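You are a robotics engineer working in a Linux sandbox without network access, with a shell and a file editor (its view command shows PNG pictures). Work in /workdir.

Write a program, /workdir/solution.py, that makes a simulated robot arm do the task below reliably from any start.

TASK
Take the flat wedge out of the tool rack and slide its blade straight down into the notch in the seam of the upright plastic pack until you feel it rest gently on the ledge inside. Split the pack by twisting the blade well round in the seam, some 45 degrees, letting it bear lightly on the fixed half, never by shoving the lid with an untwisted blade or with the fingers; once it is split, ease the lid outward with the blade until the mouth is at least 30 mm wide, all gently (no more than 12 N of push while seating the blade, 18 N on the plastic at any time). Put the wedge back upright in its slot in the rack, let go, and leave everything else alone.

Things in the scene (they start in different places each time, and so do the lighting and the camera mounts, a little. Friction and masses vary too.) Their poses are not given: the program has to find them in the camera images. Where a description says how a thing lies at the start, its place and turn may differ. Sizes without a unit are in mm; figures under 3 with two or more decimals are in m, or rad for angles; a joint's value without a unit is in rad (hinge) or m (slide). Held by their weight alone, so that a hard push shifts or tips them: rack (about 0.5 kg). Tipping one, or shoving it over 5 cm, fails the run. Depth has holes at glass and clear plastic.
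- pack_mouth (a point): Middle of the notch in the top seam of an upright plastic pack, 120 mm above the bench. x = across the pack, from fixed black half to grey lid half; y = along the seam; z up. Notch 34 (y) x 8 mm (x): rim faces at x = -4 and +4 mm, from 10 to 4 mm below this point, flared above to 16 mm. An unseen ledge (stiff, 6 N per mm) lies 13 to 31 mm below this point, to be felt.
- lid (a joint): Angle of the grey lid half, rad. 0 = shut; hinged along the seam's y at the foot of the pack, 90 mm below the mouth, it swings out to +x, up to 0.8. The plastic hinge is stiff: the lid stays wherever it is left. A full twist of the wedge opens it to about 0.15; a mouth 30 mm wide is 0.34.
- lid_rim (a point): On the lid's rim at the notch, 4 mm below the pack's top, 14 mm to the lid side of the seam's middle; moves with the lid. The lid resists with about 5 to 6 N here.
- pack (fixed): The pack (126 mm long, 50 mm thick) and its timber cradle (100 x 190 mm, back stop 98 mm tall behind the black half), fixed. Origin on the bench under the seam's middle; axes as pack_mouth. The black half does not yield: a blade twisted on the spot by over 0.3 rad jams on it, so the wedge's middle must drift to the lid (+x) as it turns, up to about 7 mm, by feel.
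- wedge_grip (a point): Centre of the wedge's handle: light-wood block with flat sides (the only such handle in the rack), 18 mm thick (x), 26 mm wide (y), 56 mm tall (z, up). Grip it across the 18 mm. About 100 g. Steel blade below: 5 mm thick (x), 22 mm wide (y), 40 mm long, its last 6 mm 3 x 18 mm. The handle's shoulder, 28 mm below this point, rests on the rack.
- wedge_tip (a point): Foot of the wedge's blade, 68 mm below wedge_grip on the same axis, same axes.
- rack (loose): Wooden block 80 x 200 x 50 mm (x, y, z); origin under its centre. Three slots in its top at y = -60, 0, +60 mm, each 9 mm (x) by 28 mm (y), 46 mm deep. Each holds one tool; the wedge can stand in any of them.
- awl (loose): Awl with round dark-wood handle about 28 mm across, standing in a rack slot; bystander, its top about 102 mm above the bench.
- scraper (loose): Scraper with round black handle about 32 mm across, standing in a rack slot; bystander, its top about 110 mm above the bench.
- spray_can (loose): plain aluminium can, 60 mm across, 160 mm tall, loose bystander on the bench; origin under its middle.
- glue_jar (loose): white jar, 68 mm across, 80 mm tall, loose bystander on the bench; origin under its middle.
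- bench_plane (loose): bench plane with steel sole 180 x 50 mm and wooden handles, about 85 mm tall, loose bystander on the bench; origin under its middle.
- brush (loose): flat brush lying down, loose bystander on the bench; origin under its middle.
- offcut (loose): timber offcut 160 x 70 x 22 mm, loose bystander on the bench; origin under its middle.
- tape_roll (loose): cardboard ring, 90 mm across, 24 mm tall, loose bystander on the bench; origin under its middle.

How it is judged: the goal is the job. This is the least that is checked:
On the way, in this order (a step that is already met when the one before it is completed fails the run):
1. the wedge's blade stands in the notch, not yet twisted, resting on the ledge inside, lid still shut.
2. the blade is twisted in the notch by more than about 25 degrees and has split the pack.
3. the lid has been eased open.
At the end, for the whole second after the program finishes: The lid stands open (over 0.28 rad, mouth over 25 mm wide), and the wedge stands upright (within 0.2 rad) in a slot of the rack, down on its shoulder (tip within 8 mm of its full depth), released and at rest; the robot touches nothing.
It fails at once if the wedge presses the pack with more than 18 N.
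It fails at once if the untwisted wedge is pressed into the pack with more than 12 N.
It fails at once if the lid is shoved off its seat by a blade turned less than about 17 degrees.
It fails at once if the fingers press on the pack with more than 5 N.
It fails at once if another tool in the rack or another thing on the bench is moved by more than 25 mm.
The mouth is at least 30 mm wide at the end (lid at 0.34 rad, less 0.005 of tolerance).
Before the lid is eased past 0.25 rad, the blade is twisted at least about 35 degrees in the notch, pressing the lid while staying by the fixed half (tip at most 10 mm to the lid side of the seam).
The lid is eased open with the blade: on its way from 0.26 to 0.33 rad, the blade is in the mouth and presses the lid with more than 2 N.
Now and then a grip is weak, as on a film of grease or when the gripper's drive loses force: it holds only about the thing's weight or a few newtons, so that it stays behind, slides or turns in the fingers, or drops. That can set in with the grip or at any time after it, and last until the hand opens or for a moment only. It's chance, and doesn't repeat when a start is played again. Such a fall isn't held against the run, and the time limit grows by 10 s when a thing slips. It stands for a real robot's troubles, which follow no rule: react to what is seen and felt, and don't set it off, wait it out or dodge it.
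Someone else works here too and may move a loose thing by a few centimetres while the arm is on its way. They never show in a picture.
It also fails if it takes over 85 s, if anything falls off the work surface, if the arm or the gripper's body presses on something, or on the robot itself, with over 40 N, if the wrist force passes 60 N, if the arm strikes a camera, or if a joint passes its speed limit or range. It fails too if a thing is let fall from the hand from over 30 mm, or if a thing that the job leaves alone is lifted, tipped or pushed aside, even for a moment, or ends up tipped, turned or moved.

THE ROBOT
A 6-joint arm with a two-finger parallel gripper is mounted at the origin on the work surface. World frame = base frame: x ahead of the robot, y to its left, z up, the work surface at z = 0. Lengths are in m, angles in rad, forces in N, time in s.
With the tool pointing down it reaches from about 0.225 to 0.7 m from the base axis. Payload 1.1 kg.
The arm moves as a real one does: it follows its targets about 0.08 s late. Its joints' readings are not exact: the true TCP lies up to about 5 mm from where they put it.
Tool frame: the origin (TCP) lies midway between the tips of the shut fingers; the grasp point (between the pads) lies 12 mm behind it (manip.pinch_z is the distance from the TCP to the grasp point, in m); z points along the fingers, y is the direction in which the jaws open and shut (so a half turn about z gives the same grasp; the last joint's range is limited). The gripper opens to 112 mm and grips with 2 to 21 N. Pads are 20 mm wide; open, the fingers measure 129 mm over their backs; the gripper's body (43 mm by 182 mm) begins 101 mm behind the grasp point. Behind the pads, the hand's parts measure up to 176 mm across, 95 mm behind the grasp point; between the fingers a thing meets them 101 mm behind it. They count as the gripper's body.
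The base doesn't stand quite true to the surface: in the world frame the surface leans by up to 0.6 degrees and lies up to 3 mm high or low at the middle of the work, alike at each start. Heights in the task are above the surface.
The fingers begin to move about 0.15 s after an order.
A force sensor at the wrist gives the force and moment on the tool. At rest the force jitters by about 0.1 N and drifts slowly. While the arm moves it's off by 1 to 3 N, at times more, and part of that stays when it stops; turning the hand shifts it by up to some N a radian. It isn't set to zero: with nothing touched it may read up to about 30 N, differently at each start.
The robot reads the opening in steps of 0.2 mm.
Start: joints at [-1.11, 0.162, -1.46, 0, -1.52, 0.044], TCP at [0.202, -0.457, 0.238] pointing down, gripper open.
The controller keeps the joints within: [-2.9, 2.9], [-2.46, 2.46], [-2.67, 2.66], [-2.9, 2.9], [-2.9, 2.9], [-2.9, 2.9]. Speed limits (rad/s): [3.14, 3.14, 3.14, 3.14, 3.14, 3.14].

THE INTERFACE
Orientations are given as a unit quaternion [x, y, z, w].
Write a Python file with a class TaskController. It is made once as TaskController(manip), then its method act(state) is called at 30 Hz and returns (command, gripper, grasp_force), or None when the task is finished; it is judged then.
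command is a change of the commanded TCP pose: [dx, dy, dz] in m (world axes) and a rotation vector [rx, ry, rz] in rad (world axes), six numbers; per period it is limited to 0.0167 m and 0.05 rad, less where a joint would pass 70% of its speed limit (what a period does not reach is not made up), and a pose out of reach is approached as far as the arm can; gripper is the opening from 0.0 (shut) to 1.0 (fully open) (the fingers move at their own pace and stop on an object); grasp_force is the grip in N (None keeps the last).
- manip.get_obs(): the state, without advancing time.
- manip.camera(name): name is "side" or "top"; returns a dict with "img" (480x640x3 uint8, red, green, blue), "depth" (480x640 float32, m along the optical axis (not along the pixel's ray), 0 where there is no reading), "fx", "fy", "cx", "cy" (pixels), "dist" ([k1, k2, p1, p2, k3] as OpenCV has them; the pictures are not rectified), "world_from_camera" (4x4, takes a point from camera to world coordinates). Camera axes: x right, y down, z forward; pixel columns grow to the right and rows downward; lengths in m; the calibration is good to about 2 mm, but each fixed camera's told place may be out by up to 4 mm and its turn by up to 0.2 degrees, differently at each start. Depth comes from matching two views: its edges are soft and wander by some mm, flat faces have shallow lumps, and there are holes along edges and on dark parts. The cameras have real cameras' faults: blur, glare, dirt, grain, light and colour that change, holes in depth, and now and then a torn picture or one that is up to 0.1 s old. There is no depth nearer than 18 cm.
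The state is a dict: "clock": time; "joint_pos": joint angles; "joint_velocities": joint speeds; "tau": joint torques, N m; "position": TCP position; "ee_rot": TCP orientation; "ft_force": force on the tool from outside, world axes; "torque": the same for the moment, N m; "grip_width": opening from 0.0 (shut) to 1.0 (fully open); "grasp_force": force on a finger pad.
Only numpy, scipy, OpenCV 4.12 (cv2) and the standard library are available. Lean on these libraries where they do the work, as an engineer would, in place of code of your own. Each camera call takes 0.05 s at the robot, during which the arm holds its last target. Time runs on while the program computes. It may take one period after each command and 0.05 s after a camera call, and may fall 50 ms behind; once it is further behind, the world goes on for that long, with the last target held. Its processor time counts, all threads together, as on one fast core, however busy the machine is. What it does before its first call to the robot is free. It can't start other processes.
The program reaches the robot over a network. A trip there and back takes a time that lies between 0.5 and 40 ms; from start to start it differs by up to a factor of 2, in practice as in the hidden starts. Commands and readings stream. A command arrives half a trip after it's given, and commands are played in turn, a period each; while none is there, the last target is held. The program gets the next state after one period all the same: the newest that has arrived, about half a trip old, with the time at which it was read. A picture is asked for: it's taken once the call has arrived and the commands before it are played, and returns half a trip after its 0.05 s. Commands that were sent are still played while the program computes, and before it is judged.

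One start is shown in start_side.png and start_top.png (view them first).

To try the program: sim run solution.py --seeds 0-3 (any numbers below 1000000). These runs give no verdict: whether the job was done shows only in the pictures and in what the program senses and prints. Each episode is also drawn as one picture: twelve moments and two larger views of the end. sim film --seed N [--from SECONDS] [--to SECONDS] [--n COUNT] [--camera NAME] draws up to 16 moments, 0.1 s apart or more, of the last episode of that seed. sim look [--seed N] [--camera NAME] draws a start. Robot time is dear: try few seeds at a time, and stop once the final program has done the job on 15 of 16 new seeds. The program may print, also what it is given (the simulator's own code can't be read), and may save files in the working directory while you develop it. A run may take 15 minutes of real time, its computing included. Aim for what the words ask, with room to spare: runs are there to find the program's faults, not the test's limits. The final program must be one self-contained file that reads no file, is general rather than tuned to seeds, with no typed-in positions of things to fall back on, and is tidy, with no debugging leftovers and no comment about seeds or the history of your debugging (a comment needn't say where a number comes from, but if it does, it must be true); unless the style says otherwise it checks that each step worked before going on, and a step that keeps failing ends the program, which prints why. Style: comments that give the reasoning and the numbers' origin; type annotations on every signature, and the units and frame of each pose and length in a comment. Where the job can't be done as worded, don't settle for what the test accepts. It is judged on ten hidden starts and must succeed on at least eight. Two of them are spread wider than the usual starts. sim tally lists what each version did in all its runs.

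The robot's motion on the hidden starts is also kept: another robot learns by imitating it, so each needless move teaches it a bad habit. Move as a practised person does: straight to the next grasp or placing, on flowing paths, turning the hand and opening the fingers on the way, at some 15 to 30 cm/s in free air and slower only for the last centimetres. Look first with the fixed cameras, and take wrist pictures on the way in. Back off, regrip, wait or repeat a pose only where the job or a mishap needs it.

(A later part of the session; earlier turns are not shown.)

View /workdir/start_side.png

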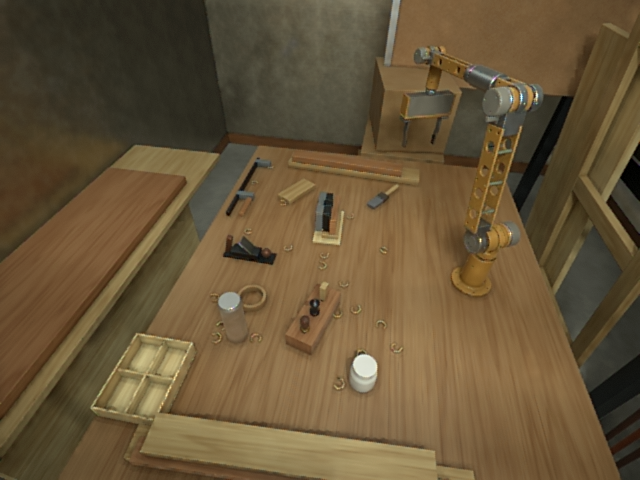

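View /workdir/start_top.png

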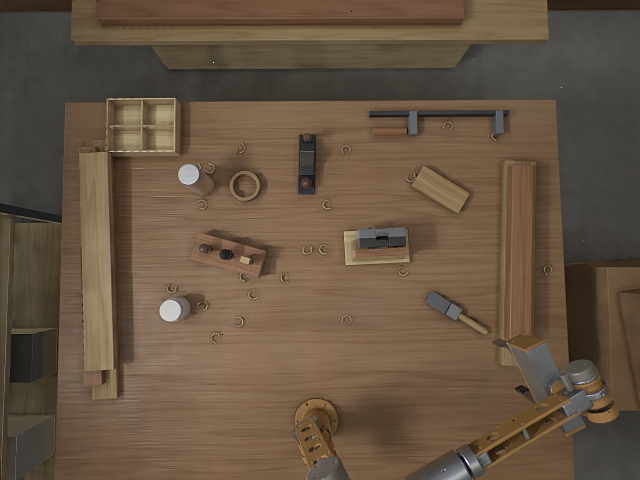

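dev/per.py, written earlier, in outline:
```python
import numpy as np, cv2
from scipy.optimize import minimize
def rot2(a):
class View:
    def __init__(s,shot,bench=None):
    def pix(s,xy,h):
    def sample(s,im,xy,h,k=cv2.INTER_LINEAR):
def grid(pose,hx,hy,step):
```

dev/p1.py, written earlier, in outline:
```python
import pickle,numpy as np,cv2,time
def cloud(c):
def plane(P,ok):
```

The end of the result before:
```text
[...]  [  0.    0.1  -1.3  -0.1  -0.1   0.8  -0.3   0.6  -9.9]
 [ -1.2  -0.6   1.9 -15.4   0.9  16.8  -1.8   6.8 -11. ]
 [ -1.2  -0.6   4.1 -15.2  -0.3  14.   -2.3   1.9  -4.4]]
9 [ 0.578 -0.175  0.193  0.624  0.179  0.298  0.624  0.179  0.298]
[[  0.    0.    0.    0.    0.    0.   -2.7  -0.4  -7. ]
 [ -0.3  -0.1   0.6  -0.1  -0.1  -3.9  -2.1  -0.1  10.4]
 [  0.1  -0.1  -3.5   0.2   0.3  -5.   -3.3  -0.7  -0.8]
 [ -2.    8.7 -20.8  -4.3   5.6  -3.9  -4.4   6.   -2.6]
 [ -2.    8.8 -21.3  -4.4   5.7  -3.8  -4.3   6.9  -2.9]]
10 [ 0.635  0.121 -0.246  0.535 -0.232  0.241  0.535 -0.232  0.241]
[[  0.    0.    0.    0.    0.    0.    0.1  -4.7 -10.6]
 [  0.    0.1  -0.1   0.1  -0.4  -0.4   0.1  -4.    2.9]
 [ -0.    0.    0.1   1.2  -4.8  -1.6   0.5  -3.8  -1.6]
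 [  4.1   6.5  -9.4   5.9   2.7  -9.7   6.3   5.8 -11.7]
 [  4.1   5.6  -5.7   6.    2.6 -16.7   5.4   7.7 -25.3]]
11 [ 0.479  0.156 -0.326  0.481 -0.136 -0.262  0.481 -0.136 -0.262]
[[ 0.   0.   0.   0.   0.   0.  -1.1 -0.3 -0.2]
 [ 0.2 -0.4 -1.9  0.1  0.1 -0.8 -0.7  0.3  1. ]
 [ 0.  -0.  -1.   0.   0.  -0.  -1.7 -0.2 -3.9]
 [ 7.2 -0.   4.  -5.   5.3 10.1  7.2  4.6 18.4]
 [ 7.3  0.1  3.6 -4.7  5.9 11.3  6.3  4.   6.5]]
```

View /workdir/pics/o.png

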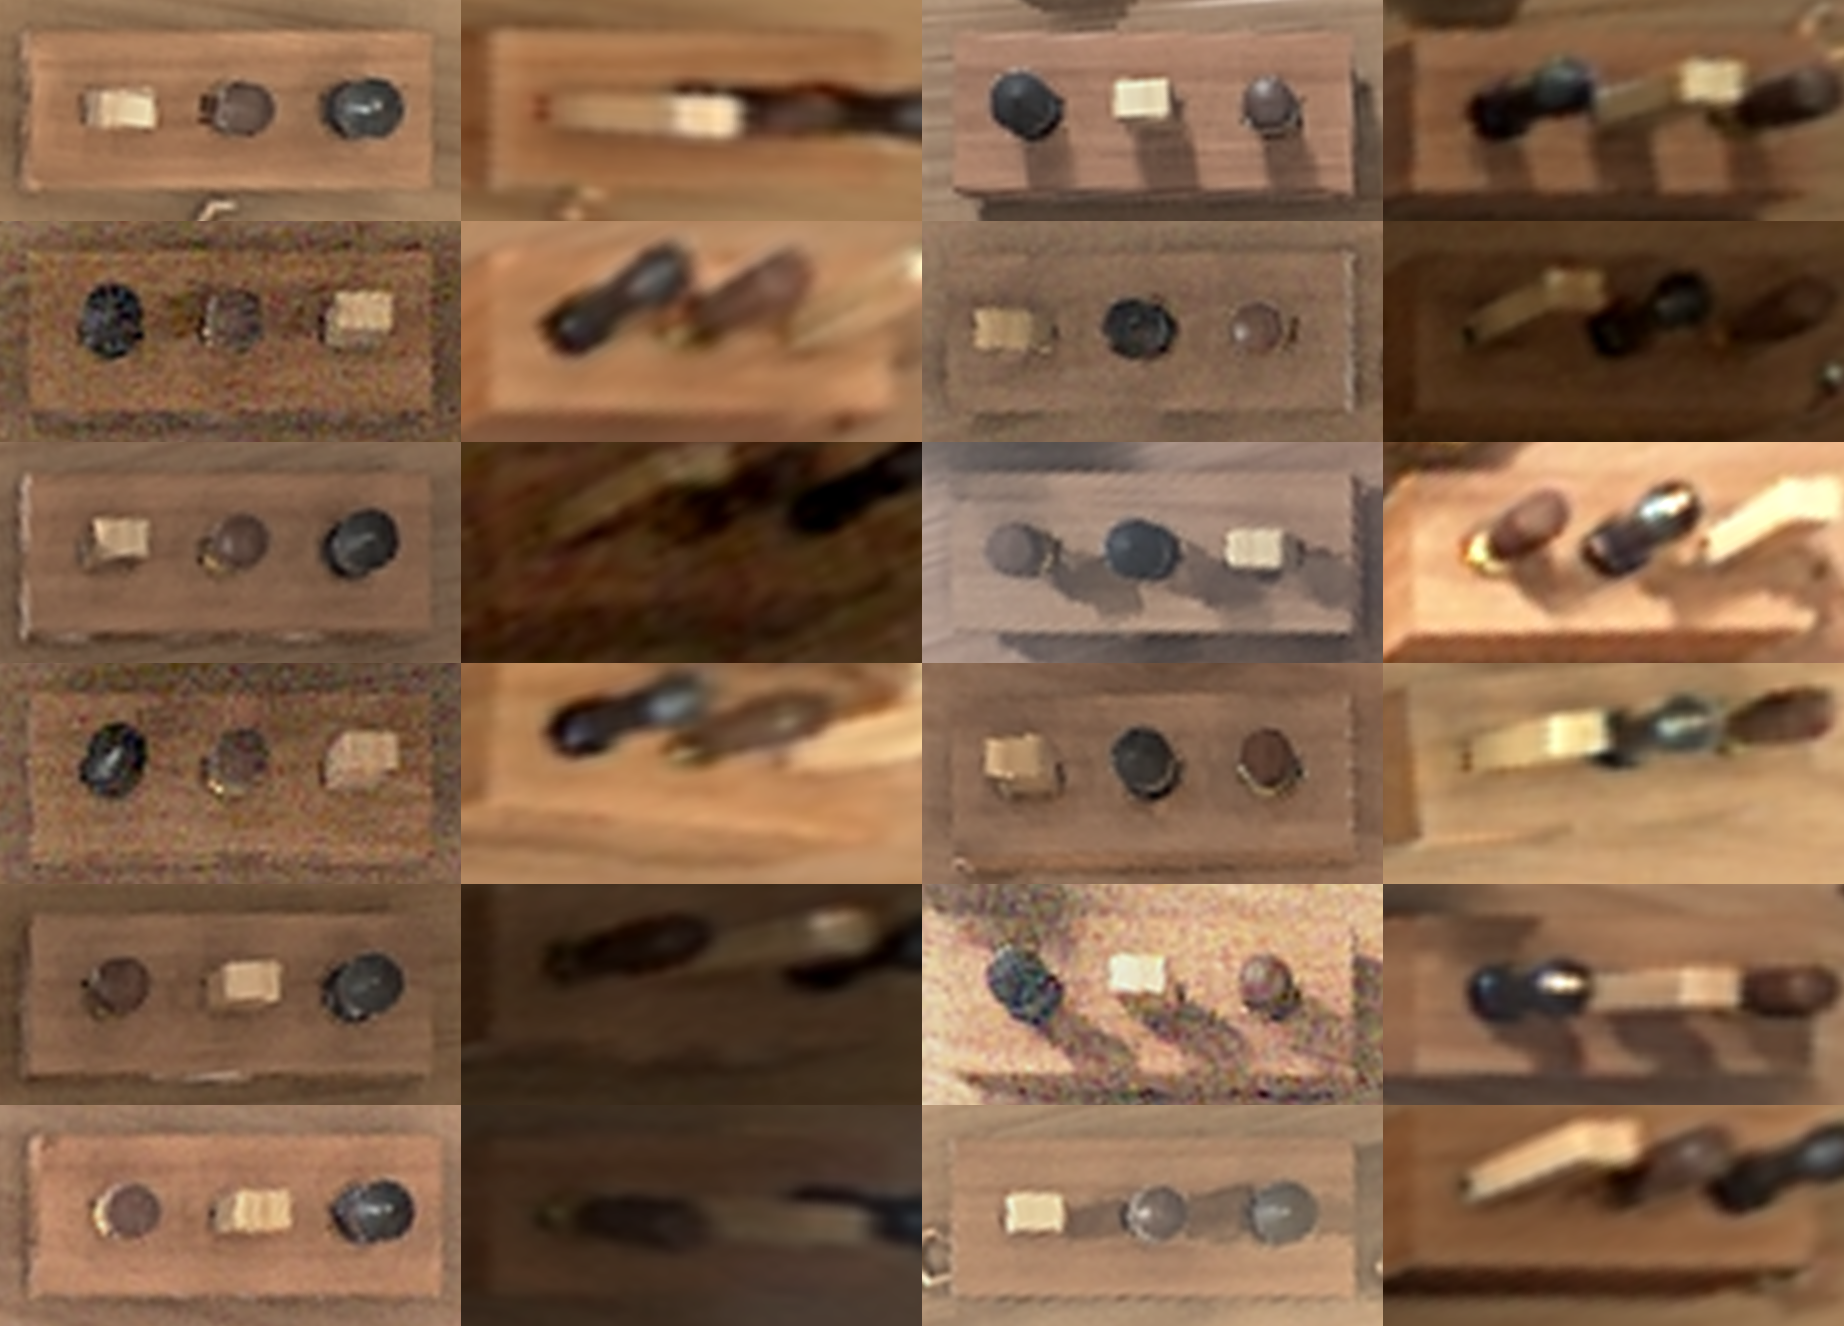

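```bash
cd /workdir; (sed '/^if __name__/,$d' dev/per.py; sed '/^if __name__/,$d;/^from per /d' dev/per2.py; cat <<'E'
from scipy.spatial.transform import Rotation as Rot
DT=1/30
def down(y): return Rot.from_euler('z',y)*Rot.from_euler('x',np.pi)
def wedge_top(v,xy,yaw):
    p=v.sample(np.log(v.img.astype(np.float32).mean(2)+8),grid(np.r_[xy,yaw],.025,.029,.001),.106)
    p=cv2.GaussianBlur(p,(0,0),1)
    a=cv2.boxFilter(p,-1,(27,19),normalize=False);b=cv2.boxFilter(p,-1,(35,27),normalize=False)
    s=(a/(27*19)-(b-a)/(35*27-27*19))[13:-13,17:-17]
    i,j=np.unravel_index(s.argmax(),s.shape)
    return s.max(),xy+rot2(yaw)@[(peak(s[:,j])[0]-12)*1e-3,(peak(s[i])[0]-12)*1e-3]
class TaskController:
    def __init__(s,m):
        s.m=m;s.g=s.run();s.log=[];s.tag='';s.grip=1.;s.gf=21.;s.pics={}
    def act(s,st):
        s.st=st
        try: p,R=next(s.g)
        except StopIteration:
            pickle.dump((s.log,s.pics),open('/workdir/data/log.pkl','wb'));return None
        c=np.r_[p-s.p,(R*s.R.inv()).as_rotvec()];s.p=p.copy();s.R=R
        s.log.append(dict(st,cp=p.copy(),cq=R.as_quat(),tag=s.tag))
        return c,s.grip,s.gf
    def snap(s,n): s.pics[n]=(s.st,s.m.camera('top'),s.m.camera('side'))
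    def go(s,p,R=None,T=1):
        p0,R0=s.p.copy(),s.R;w=((R or R0)*R0.inv()).as_rotvec();n=int(T/DT)
        for i in range(1,n+1):
            t=i/n;u=t*t*(3-2*t);yield p0+(p-p0)*u,Rot.from_rotvec(w*u)*R0
    def wait(s,T):
        for i in range(int(T/DT)): yield s.p,s.R
    def run(s):
        s.p=s.st['position'].copy();s.R=Rot.from_quat(s.st['ee_rot'])
        v=View(s.m.camera('top'));cf=colfeat(v)
        r=coarse(v,(.08,.2),.05,.015,np.array([.45,0]),.48,np.radians(np.arange(-90,90,6)))[1]
        p=coarse(v,(.05,.126),.118,.012,np.array([.45,0]),.48,np.radians(np.arange(-90,90,6)))[1]
        p=fine(v,cf,p,(.05,.126),.116,(-.025,0,.025));r=fine(v,cf,r,(.08,.2),.05,(-.04,.04))
        ws=[wedge_top(v,r[:2]+rot2(r[2])@[0,y],r[2]) for y in(-.06,0,.06)];print(r,p,ws)
        w=max(ws,key=lambda a:a[0])[1]
        bz=lambda xy:xy@v.bench[:2]+v.bench[2]-(v.bench@[.45,0,1])+.002
        yield from s.wait(.3)
        s.tag='go';s.grip=.45
        yield from s.go(np.r_[w,.17],down(r[2]-np.pi/2),3)
        yield from s.wait(.5);s.snap('hover')
        s.tag='down';G=np.r_[w,bz(w)+.078-.0115]
        yield from s.go(G,T=1);yield from s.wait(.5);s.snap('open')
        s.tag='close';F0=s.st['ft_force'];ax=np.r_[rot2(r[2])[:,0],0]
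        for i in range(60):
            s.grip=max(0,min(s.grip,.3)-.006)
            f=(s.st['ft_force']-F0)@ax
            yield s.p+ax*np.sign(f)*min(max(abs(f)-.7,0)*1e-4,4e-4),s.R
        off=s.p-G;print('off',off@ax);G=s.p.copy()
        s.tag='lift';yield from s.go(G+[0,0,.14],T=1.5)
        M=np.r_[p[:2],bz(p[:2])+.12+.068-.0115]+off
        s.tag='carry';yield from s.go(M+[0,0,.03],down(p[2]-np.pi/2),2)
        yield from s.wait(.5)
        s.tag='airtwist';yield from s.go(s.p,down(p[2]-np.pi/2+.85),2);yield from s.wait(.5)
        yield from s.go(s.p,down(p[2]-np.pi/2),2);yield from s.wait(.5)
        s.tag='near';yield from s.go(M+[0,0,.008],T=.7);s.snap('mouth')
        for i in range(12): yield s.p-[0,0,.005*DT],s.R
        s.tag='seat';F0=s.st['ft_force'];ax=np.r_[rot2(p[2])[:,0],0];ay=np.r_[rot2(p[2])[:,1],0]
        while s.p[2]>M[2]-.04:
            F=s.st['ft_force']-F0
            if F[2]>3.5:break
            f=F@ax
            yield s.p-[0,0,.005*DT]+ax*np.sign(f)*min(max(abs(f)-.7,0)*1e-4,4e-4),s.R
        print('seat',s.p-M);yield from s.wait(.6);s.snap('seat')
        if s.p[2]>M[2]-.009: return
        yield from s.go(s.p+[0,0,.001],T=.3);yield from s.wait(.3)
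        s.tag='twist';S=s.p.copy();n=120;adj=0
        for i in range(1,n+1):
            th=.85*i/n;f=(s.st['ft_force']-F0)@ax
            adj+=np.sign(f)*min(max(abs(f)-1.,0)*5e-5,4e-4)
            yield S+ax*(max(0,.011*np.sin(th)+.0025*np.cos(th)-.004)+adj),down(p[2]-np.pi/2+th)
        print('adj',adj);yield from s.wait(.5);s.snap('twist')
        s.tag='ease';S=s.p.copy()
        for i in range(120):
            F=s.st['ft_force']-F0
            if np.linalg.norm(F)>13:break
            yield s.p+ax*.026/120,s.R
        yield from s.wait(.5);s.snap('ease')
        s.tag='out';yield from s.go(s.p-ax*.008,T=.6);yield from s.go(s.p+[0,0,.06],T=1)
        s.tag='back';yield from s.go(G+[0,0,.13],down(r[2]-np.pi/2),2);s.snap('back')
        yield from s.go(G+[0,0,.05],T=1)
        for i in range(8): yield s.p-[0,0,.01*DT],s.R
        s.tag='slot';F0=s.st['ft_force']
        while s.p[2]>G[2]-.005 and (s.st['ft_force']-F0)[2]<4: yield s.p-[0,0,.015*DT],s.R
        print('slot',s.p-G);yield from s.wait(.5)
        s.tag='rel';s.grip=.45;yield from s.wait(.7);yield from s.go(s.p+[0,0,.1]);s.snap('end')
E
) > dev/e1.py; sim run dev/e1.py --seeds 3-3; ls pics
cat > dev/plot.py <<'E'
import pickle,sys,numpy as np,cv2
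from scipy.spatial.transform import Rotation as Rot
def plot(series,t,tags,fn,W=1800,h=170):
    im=np.full((h*len(series),W,3),255,np.uint8);X=((t-t[0])/(t[-1]-t[0])*(W-70)+60).astype(int)
    for k,(n,Y) in enumerate(series):
        Y=np.array(Y).reshape(len(t),-1);lo,hi=Y.min(),Y.max()+1e-9
        f=lambda y:(k*h+h-8-(y-lo)/(hi-lo)*(h-22))
        for g in np.linspace(lo,hi,5):
            cv2.line(im,(60,int(f(g))),(W,int(f(g))),(225,)*3);cv2.putText(im,'%.3g'%g,(0,int(f(g))+4),0,.4,(0,0,0))
        for j in range(Y.shape[1]): cv2.polylines(im,[np.c_[X,f(Y[:,j])].astype(np.int32)],0,[(0,0,255),(0,160,0),(255,0,0),(0,0,0)][j%4],1,16)
        cv2.putText(im,n,(70,k*h+24),0,.5,(0,0,0))
    for i in range(len(t)):
        if i==0 or tags[i]!=tags[i-1]:
            cv2.line(im,(X[i],0),(X[i],len(im)),(190,)*3);cv2.putText(im,'%s %.1f'%(tags[i],t[i]),(X[i],10+30*(i%3)),0,.4,(120,0,120))
    cv2.imwrite(fn,im)
if __name__=='__main__':
    L=pickle.load(open(sys.argv[1],'rb'))[0]
    if len(sys.argv)>2:L=[l for l in L if float(sys.argv[2])<=l['clock']<=float(sys.argv[3])]
    A=lambda k:np.array([l[k] for l in L])
    er=(Rot.from_quat(A('ee_rot'))*Rot.from_quat(A('cq')).inv()).as_rotvec()
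    plot([('F',A('ft_force')-A('ft_force')[0]),('M',A('torque')-A('torque')[0]),('pos',(A('position')-A('position')[0])*1e3),('pos-cmd',np.clip((A('position')-A('cp'))*1e3,-6,6)),('rot err',np.clip(er,-.03,.03)),('width',np.clip(A('grip_width')*112,0,30)),('gf',A('grasp_force'))],A('clock'),A('tag'),'pics/plot.png')
E
python3 dev/plot.py data/log.pkl
```

View /workdir/pics/plot.png

```text
seed 3: ran (45.07 s, 0.05 s of it while the program computed)
  peaks (forces smoothed over 0.04 s; joint_speed as a share of its limit): {'wrist_N': 9.97, 'joint_speed': 0.44}
  printed:
    [ 0.53792542  0.14172481 -0.24410718] [ 0.48052275 -0.18289775  0.05308785] [(np.float32(0.041316986), array([0.5244144 , 0.09562355])), (np.float32(-0.009287357), array([0.52918146, 0.15626933])), (np.float32(0.2683258), array([0.55295853, 0.20301451]))]
    off 0.0010213055254561394
    seat [ 8.29792635e-05  4.40933414e-06 -2.96666667e-02]
    adj 0.00015977476907739645
    slot [0.         0.         0.03383333]
seed 3 drawn, picture: /workdir/pics/film_13_3.png
1 run
S.png
T.png
film_13_3.png
o.png
z.png
zs.png
```

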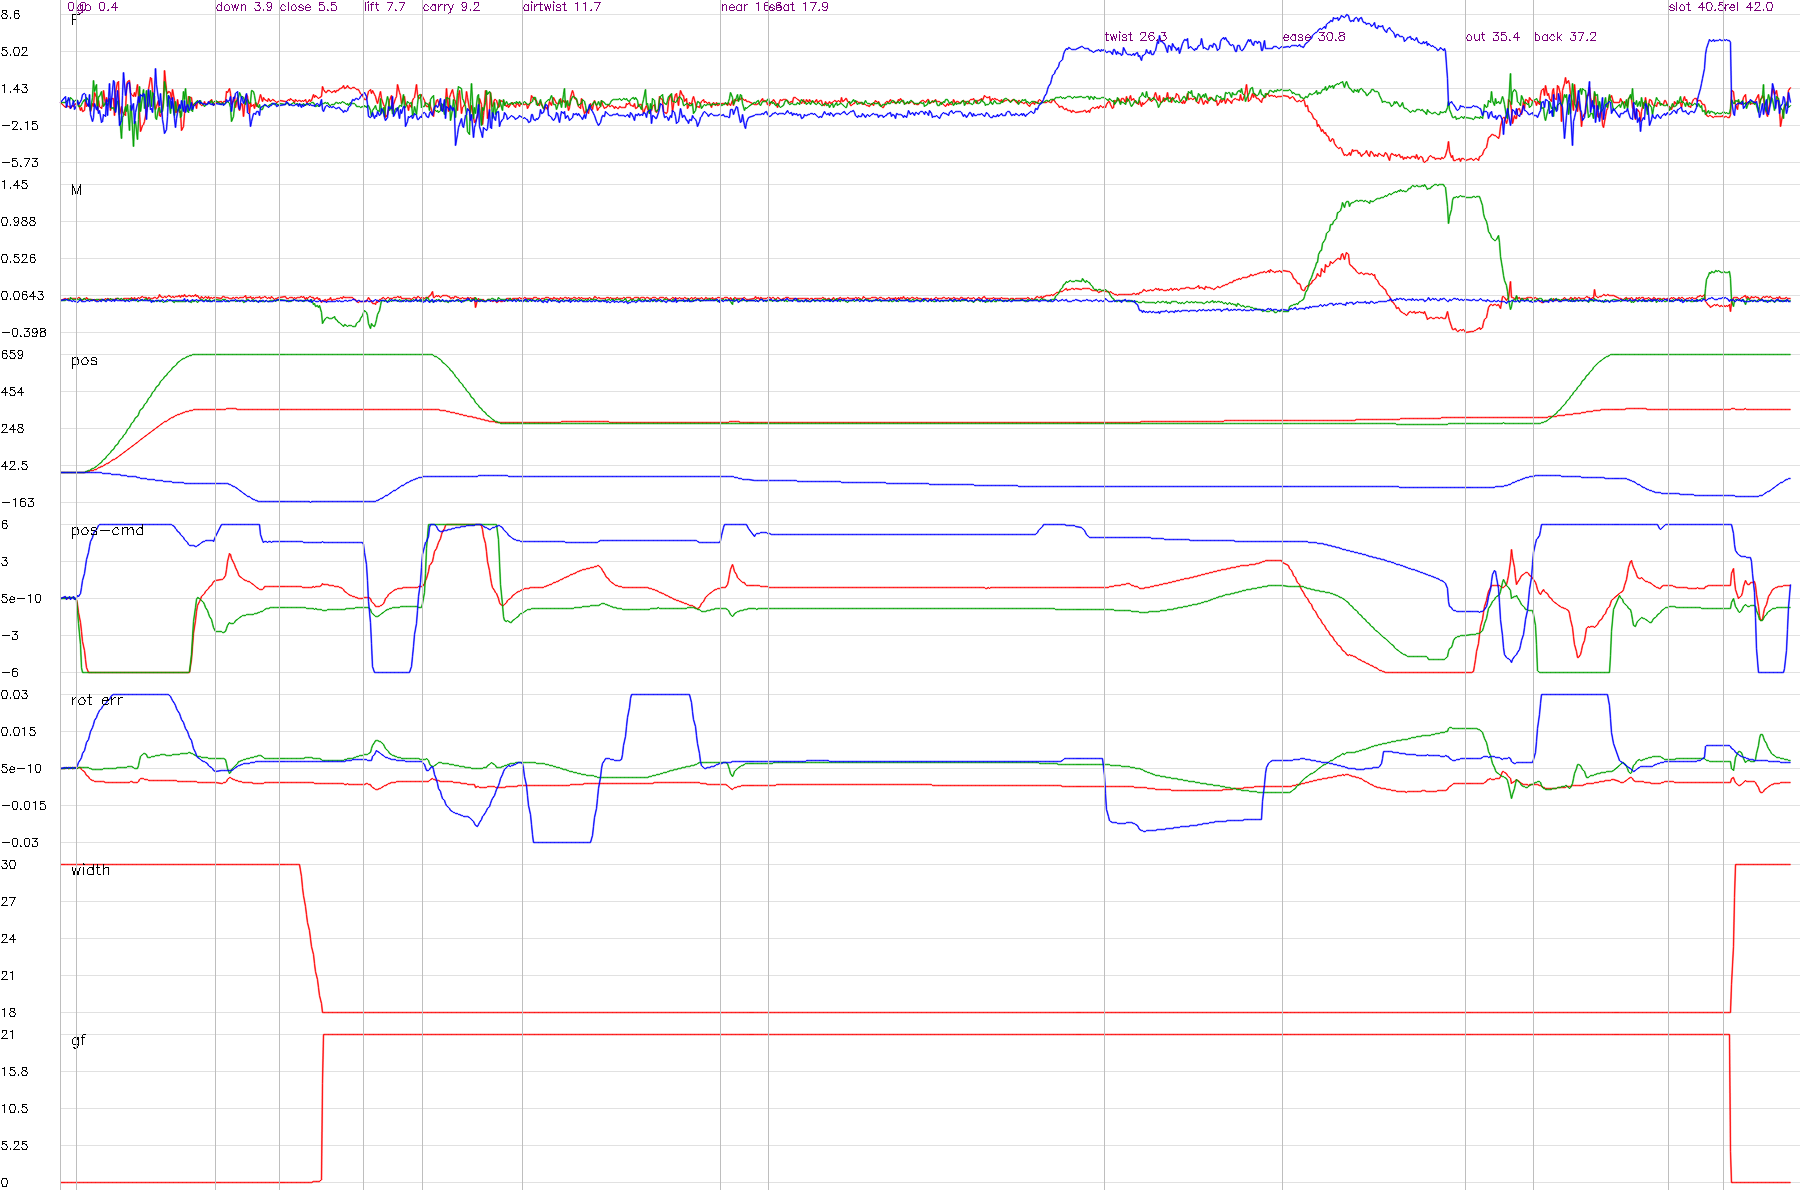

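View /workdir/pics/film_13_3.png

```bash
cd /workdir; cp data/log.pkl data/e1.pkl; cat > dev/sn.py <<'E'
import pickle,sys,numpy as np,cv2
from p1 import proj
L,P=pickle.load(open(sys.argv[1],'rb'))
cols=[]
for n,(st,t,s) in P.items():
    c=[]
    for cam in(t,s):
        u,v=proj(cam,st['position']*[1,1,1]-[0,0,.02]).astype(int)
        im=cv2.getRectSubPix(cam['img'][...,::-1].copy(),(110,110),(float(u),float(v)))
        im=np.clip(im*(110/im.mean()),0,255).astype(np.uint8)
        im=cv2.resize(im,None,fx=4,fy=4,interpolation=cv2.INTER_CUBIC);cv2.putText(im,n,(5,20),0,.7,(255,255,255));c.append(im)
    cols.append(np.vstack(c))
while len(cols)%4:cols.append(cols[0]*0)
cv2.imwrite('pics/sn.png',np.vstack([np.hstack(cols[i:i+4]) for i in range(0,len(cols),4)]))
E
python3 dev/sn.py data/e1.pkl
python3 - <<'E'
import pickle,numpy as np
np.set_printoptions(suppress=True,linewidth=200,precision=2)
L=pickle.load(open('data/e1.pkl','rb'))[0]
b=[l for l in L if l['tag']=='seat'][:60];F0=np.mean([l['ft_force'] for l in b],0);M0=np.mean([l['torque'] for l in b],0)
print(np.std([l['ft_force'] for l in b],0),np.std([l['torque'] for l in b],0)*1e3)
for i,l in enumerate(L):
    t=l['clock']
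    if (24.5<t<25.4) or (25.4<t<37 and i%6==0) or 41<t<41.6:print('%.2f'%t,l['tag'],l['cp']*1e3,l['position']*1e3,l['ft_force']-F0,l['torque']-M0)
E
```

View /workdir/pics/sn.png

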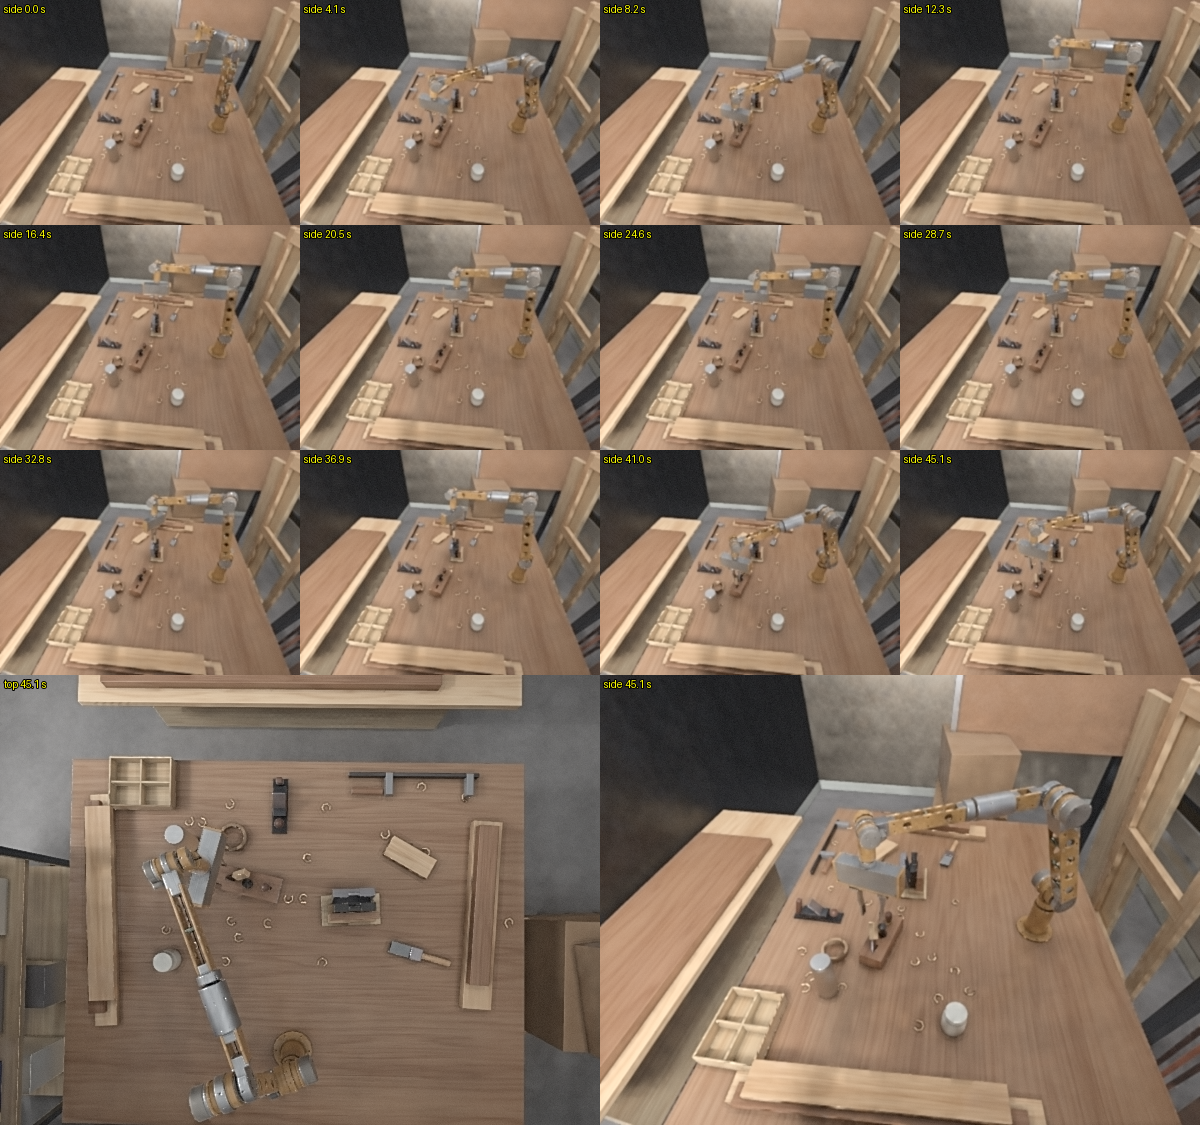

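```text
[0.2  0.19 0.15] [6.38 7.78 8.79]
24.53 seat [ 481.6  -183.14  152.54] [ 482.44 -184.01  157.69] [-0.07  0.2   0.11] [-0.01 -0.   -0.01]
24.57 seat [ 481.6  -183.14  152.38] [ 482.43 -184.02  157.52] [-0.25  0.27  0.14] [-0.01  0.01 -0.01]
24.60 seat [ 481.6  -183.14  152.21] [ 482.44 -184.02  157.37] [-0.01  0.15  0.52] [0.01 0.01 0.  ]
24.63 seat [ 481.6  -183.14  152.04] [ 482.44 -184.02  157.34] [-0.16  0.12  0.42] [0.02 0.01 0.  ]
24.67 seat [ 481.6  -183.14  151.88] [ 482.43 -184.02  157.31] [0.13 0.06 0.71] [ 0.01  0.   -0.02]
24.70 seat [ 481.6  -183.14  151.71] [ 482.43 -184.02  157.26] [0.18 0.01 0.95] [ 0.02 -0.   -0.01]
24.73 seat [ 481.6  -183.14  151.54] [ 482.43 -184.02  157.24] [-0.03  0.11  1.06] [ 0.02  0.02 -0.  ]
24.77 seat [ 481.6  -183.14  151.38] [ 482.43 -184.02  157.19] [0.01 0.13 1.22] [ 0.    0.01 -0.  ]
24.80 seat [ 481.6  -183.14  151.21] [ 482.42 -184.02  157.15] [-0.14  0.14  1.47] [0.02 0.01 0.  ]
24.83 seat [ 481.6  -183.14  151.04] [ 482.42 -184.02  157.11] [-0.06  0.24  1.71] [ 0.02  0.01 -0.  ]
24.87 seat [ 481.6  -183.14  150.88] [ 482.42 -184.02  157.06] [-0.07  0.34  2.  ] [0.04 0.   0.  ]
24.90 seat [ 481.6  -183.14  150.71] [ 482.42 -184.02  156.97] [-0.01  0.28  2.41] [ 0.03  0.   -0.01]
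24.93 seat [ 481.6  -183.14  150.54] [ 482.42 -184.02  156.92] [0.02 0.23 2.65] [ 0.04 -0.   -0.01]
24.97 seat [ 481.6  -183.14  150.38] [ 482.42 -184.02  156.86] [-0.08  0.46  2.97] [ 0.04 -0.02  0.01]
25.00 seat [ 481.6  -183.14  150.38] [ 482.42 -184.03  156.79] [-0.09  0.43  3.39] [ 0.05  0.01 -0.01]
25.03 seat [ 481.6  -183.14  150.38] [ 482.41 -184.03  156.73] [0.14 0.41 3.76] [ 0.04  0.01 -0.01]
25.07 seat [ 481.6  -183.14  150.38] [ 482.41 -184.03  156.68] [0.07 0.42 3.92] [ 0.05  0.01 -0.01]
25.10 seat [ 481.6  -183.14  150.38] [ 482.42 -184.04  156.64] [-0.1   0.57  4.22] [0.06 0.05 0.02]
25.13 seat [ 481.6  -183.14  150.38] [ 482.43 -184.05  156.59] [-0.22  0.57  4.32] [0.07 0.06 0.01]
25.17 seat [ 481.6  -183.14  150.38] [ 482.44 -184.05  156.54] [-0.36  0.59  4.62] [ 0.07  0.09 -0.02]
25.20 seat [ 481.6  -183.14  150.38] [ 482.45 -184.06  156.5 ] [-0.59  0.61  5.02] [ 0.09  0.11 -0.  ]
25.23 seat [ 481.6  -183.14  150.38] [ 482.45 -184.07  156.45] [-0.48  0.76  5.06] [ 0.08  0.14 -0.  ]
25.27 seat [ 481.6  -183.14  150.38] [ 482.46 -184.07  156.41] [-0.49  0.57  5.34] [0.09 0.16 0.01]
25.30 seat [ 481.6  -183.14  150.38] [ 482.47 -184.08  156.36] [-0.72  0.62  5.76] [0.1 0.2 0. ]
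25.33 seat [ 481.6  -183.14  150.38] [ 482.47 -184.09  156.32] [-0.78  0.52  6.12] [ 0.11  0.2  -0.  ]
25.37 seat [ 481.6  -183.14  150.38] [ 482.48 -184.09  156.28] [-0.7   0.62  6.34] [0.13 0.23 0.01]
25.47 seat [ 481.6  -183.14  150.38] [ 482.49 -184.1   156.24] [-0.84  0.73  6.36] [ 0.11  0.25 -0.01]
25.79 seat [ 481.6  -183.14  150.64] [ 482.48 -184.1   156.23] [-0.95  0.66  6.52] [ 0.13  0.27 -0.  ]
25.99 seat [ 481.6  -183.14  151.38] [ 482.47 -184.09  156.24] [-0.82  0.74  6.13] [0.11 0.2  0.  ]
26.19 seat [ 481.6  -183.14  151.38] [ 482.45 -184.08  156.26] [-0.69  0.49  6.23] [ 0.08  0.13 -0.02]
26.39 twist [ 481.6  -183.14  151.38] [ 482.45 -184.08  156.26] [-0.29  0.43  6.02] [0.09 0.13 0.01]
26.59 twist [ 481.6  -183.14  151.38] [ 482.58 -184.11  156.29] [ 0.09 -0.05  6.26] [ 0.05  0.   -0.01]
26.79 twist [ 481.6  -183.14  151.38] [ 482.68 -184.15  156.29] [0.27 0.13 5.76] [ 0.05 -0.    0.  ]
26.99 twist [ 481.7  -183.13  151.38] [ 482.79 -184.18  156.29] [ 0.55 -0.03  5.82] [ 0.05 -0.01 -0.  ]
27.19 twist [ 482.14 -183.11  151.38] [ 482.99 -184.22  156.29] [-0.31  0.1   5.6 ] [ 0.05 -0.02 -0.09]
27.39 twist [ 482.58 -183.09  151.38] [ 483.42 -184.25  156.28] [-0.04  1.16  6.27] [ 0.09 -0.03 -0.14]
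27.59 twist [ 483.   -183.07  151.38] [ 483.98 -184.17  156.21] [0.55 0.4  6.04] [ 0.12 -0.02 -0.15]
27.79 twist [ 483.43 -183.04  151.38] [ 484.54 -184.08  156.17] [-0.06  0.18  7.05] [ 0.11 -0.01 -0.14]
27.99 twist [ 483.85 -183.02  151.38] [ 485.11 -183.95  156.14] [0.4  0.21 6.58] [ 0.12 -0.03 -0.13]
28.19 twist [ 484.25 -183.    151.38] [ 485.66 -183.8   156.11] [0.58 0.15 6.42] [ 0.1  -0.04 -0.13]
28.39 twist [ 484.64 -182.98  151.38] [ 486.21 -183.67  156.09] [0.18 0.36 7.14] [ 0.14 -0.02 -0.13]
28.59 twist [ 485.01 -182.96  151.38] [ 486.74 -183.49  156.07] [0.28 0.73 6.19] [ 0.12 -0.02 -0.13]
28.79 twist [ 485.37 -182.94  151.38] [ 487.25 -183.33  156.05] [0.29 0.57 7.35] [ 0.14 -0.03 -0.13]
28.99 twist [ 485.71 -182.92  151.38] [ 487.75 -183.09  156.04] [0.35 0.32 6.68] [ 0.13 -0.02 -0.13]
29.19 twist [ 486.04 -182.9   151.38] [ 488.23 -182.83  156.03] [-0.4   0.83  6.2 ] [ 0.15 -0.02 -0.11]
29.39 twist [ 486.35 -182.89  151.38] [ 488.69 -182.64  156.02] [-0.18  1.08  7.45] [ 0.18 -0.03 -0.12]
29.59 twist [ 486.65 -182.87  151.38] [ 489.13 -182.47  156.  ] [0.19 0.9  6.66] [ 0.23 -0.05 -0.12]
29.79 twist [ 486.93 -182.86  151.38] [ 489.55 -182.31  155.99] [0.18 1.45 6.22] [ 0.25 -0.08 -0.12]
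29.99 twist [ 487.27 -182.84  151.38] [ 489.96 -182.14  155.99] [0.13 1.13 7.02] [ 0.28 -0.08 -0.12]
30.19 twist [ 487.55 -182.82  151.38] [ 490.34 -182.    155.98] [0.32 0.83 6.9 ] [ 0.31 -0.12 -0.11]
30.39 twist [ 487.66 -182.82  151.38] [ 490.68 -181.86  155.99] [0.42 1.   6.4 ] [ 0.33 -0.13 -0.13]
30.59 twist [ 487.66 -182.82  151.38] [ 490.72 -181.83  155.99] [0.43 1.13 6.52] [ 0.33 -0.12 -0.11]
30.79 twist [ 487.66 -182.82  151.38] [ 490.72 -181.83  155.99] [0.52 1.41 6.57] [ 0.33 -0.13 -0.11]
31.11 ease [ 488.96 -182.75  151.38] [ 490.8  -181.8   155.97] [0.37 1.13 6.67] [ 0.25 -0.05 -0.1 ]
31.31 ease [ 490.26 -182.68  151.38] [ 490.94 -181.78  155.95] [-0.03  0.61  6.54] [ 0.12  0.   -0.1 ]
31.51 ease [ 491.56 -182.61  151.38] [ 491.17 -181.86  155.9 ] [-0.98  0.98  7.22] [ 0.18  0.24 -0.08]
31.71 ease [ 492.85 -182.54  151.38] [ 491.43 -181.96  155.83] [-2.43  0.92  7.98] [ 0.31  0.48 -0.08]
31.91 ease [ 494.15 -182.47  151.38] [ 491.76 -182.    155.71] [-3.02  1.66  8.31] [ 0.42  0.77 -0.07]
32.11 ease [ 495.45 -182.4   151.38] [ 492.16 -182.08  155.56] [-3.7   1.5   9.33] [ 0.45  0.98 -0.07]
32.31 ease [ 496.75 -182.34  151.38] [ 492.64 -182.32  155.36] [-4.58  2.04  9.52] [ 0.54  1.16 -0.04]
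32.51 ease [ 498.05 -182.27  151.38] [ 493.47 -182.78  155.2 ] [-4.94  1.45  9.14] [ 0.43  1.17 -0.03]
32.71 ease [ 499.35 -182.2   151.38] [ 494.44 -183.31  155.03] [-4.71  1.41  9.31] [ 0.32  1.25 -0.02]
32.91 ease [ 500.64 -182.13  151.38] [ 495.42 -183.91  154.87] [-4.98  1.08  8.84] [ 0.31  1.25 -0.01]
33.11 ease [ 501.94 -182.06  151.38] [ 496.39 -184.49  154.69] [-5.13  1.37  8.72] [ 0.28  1.24 -0.02]
33.31 ease [ 503.24 -181.99  151.38] [ 497.34 -185.    154.52] [-5.19  0.45  8.54] [ 0.15  1.29 -0.02]
33.51 ease [ 504.54 -181.92  151.38] [ 498.34 -185.49  154.34] [-5.69  0.09  8.37] [0.03 1.34 0.  ]
33.71 ease [ 505.84 -181.85  151.38] [ 499.3  -186.02  154.13] [-5.36  0.27  7.68] [-0.13  1.35  0.02]
33.91 ease [ 507.13 -181.78  151.38] [ 500.36 -186.4   153.93] [-5.43 -0.4   7.  ] [-0.19  1.36  0.01]
34.11 ease [ 508.43 -181.71  151.38] [ 501.34 -186.42  153.69] [-5.35 -0.6   7.37] [-0.17  1.43  0.03]
34.31 ease [ 509.73 -181.65  151.38] [ 502.43 -186.37  153.45] [-5.33 -0.66  6.85] [-0.17  1.43  0.01]
34.51 ease [ 511.03 -181.58  151.38] [ 503.65 -186.53  153.22] [-5.4  -0.73  6.84] [-0.25  1.39  0.03]
34.71 ease [ 512.33 -181.51  151.38] [ 504.68 -186.47  152.97] [-5.55 -0.92  6.36] [-0.23  1.44  0.01]
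34.91 ease [ 513.63 -181.44  151.38] [ 505.81 -186.39  152.63] [-5.42 -0.74  6.35] [-0.25  1.42  0.02]
35.11 ease [ 513.63 -181.44  151.38] [ 506.69 -185.18  150.45] [-5.24 -1.33  1.03] [-0.39  1.24  0.01]
35.31 ease [ 513.63 -181.44  151.38] [ 507.08 -184.49  150.3 ] [-5.84 -1.28  0.82] [-0.39  1.3   0.01]
35.62 out [ 513.03 -181.47  151.38] [ 507.11 -184.45  150.28] [-5.69 -1.48  0.8 ] [-0.41  1.3   0.01]
35.83 out [ 509.63 -181.65  151.38] [ 507.28 -184.45  150.25] [-5.36 -1.18  0.53] [-0.38  1.26  0.02]
36.02 out [ 506.23 -181.83  151.38] [ 506.79 -182.71  151.51] [-3.52  0.32 -0.45] [-0.12  0.86  0.  ]
36.23 out [ 505.64 -181.86  153.06] [ 506.66 -181.74  154.7 ] [-3.42  0.07 -0.51] [-0.08  0.76 -0.01]
36.42 out [ 505.64 -181.86  164.34] [ 506.58 -180.5   159.76] [-1.61 -0.03 -0.69] [ 0.02  0.25 -0.01]
36.62 out [ 505.64 -181.86  181.38] [ 508.89 -181.83  176.38] [-2.18  1.13  0.51] [ 0.01 -0.   -0.  ]
36.83 out [ 505.64 -181.86  198.42] [ 507.29 -182.24  194.58] [-1.1  -0.11  0.09] [-0.01  0.   -0.  ]
41.02 slot [553.95 202.77 106.06] [554.76 202.   112.29] [0.15 0.16 0.22] [-0.   -0.01 -0.  ]
41.05 slot [553.95 202.77 105.56] [554.76 201.99 111.78] [-0.45 -0.11 -0.06] [-0. -0. -0.]
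41.08 slot [553.95 202.77 105.06] [554.76 202.   111.28] [-0.46  0.13  0.15] [ 0.01 -0.01 -0.01]
41.12 slot [553.95 202.77 104.56] [554.76 201.99 110.78] [-0.61  0.07  0.23] [ 0.   -0.01  0.  ]
41.15 slot [553.95 202.77 104.06] [554.76 201.99 110.28] [-0.03 -0.13  0.26] [ 0.02 -0.01  0.01]
41.18 slot [553.95 202.77 103.56] [554.76 201.99 109.78] [ 0.21 -0.06  0.22] [ 0.   -0.01 -0.  ]
41.22 slot [553.95 202.77 103.06] [554.75 201.99 109.28] [0.29 0.05 0.15] [-0.   -0.   -0.01]
41.25 slot [553.95 202.77 102.56] [554.75 201.99 108.78] [ 0.25 -0.08  0.69] [-0.   -0.02  0.01]
41.28 slot [553.95 202.77 102.06] [554.76 201.98 108.5 ] [ 0.01 -0.27  1.47] [ 0.03  0.02 -0.02]
41.32 slot [553.95 202.77 101.56] [554.76 201.98 108.49] [0.1  0.02 1.85] [ 0.02  0.   -0.  ]
41.35 slot [553.95 202.77 101.06] [554.76 201.96 108.42] [ 0.07 -0.33  2.49] [ 0.04  0.01 -0.  ]
41.38 slot [553.95 202.77 100.56] [554.75 201.95 108.37] [-0.06 -0.16  2.94] [ 0.02  0.02 -0.01]
41.42 slot [553.95 202.77 100.06] [554.75 201.94 108.32] [-0.32 -0.7   3.48] [0.03 0.02 0.01]
41.45 slot [553.95 202.77 100.06] [554.76 201.92 108.25] [-0.34 -0.63  4.46] [0.05 0.03 0.01]
41.48 slot [553.95 202.77 100.06] [554.87 201.93 108.19] [-0.65 -1.03  5.78] [-0.04  0.15 -0.  ]
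41.52 slot [553.95 202.77 100.06] [554.91 201.92 108.13] [-1.38 -0.91  6.34] [-0.05  0.26  0.  ]
41.55 slot [553.95 202.77 100.06] [554.93 201.93 108.1 ] [-1.43 -0.68  6.94] [-0.09  0.31  0.03]
41.58 slot [553.95 202.77 100.06] [554.93 201.92 108.08] [-1.35 -0.9   7.24] [-0.09  0.35  0.02]
```

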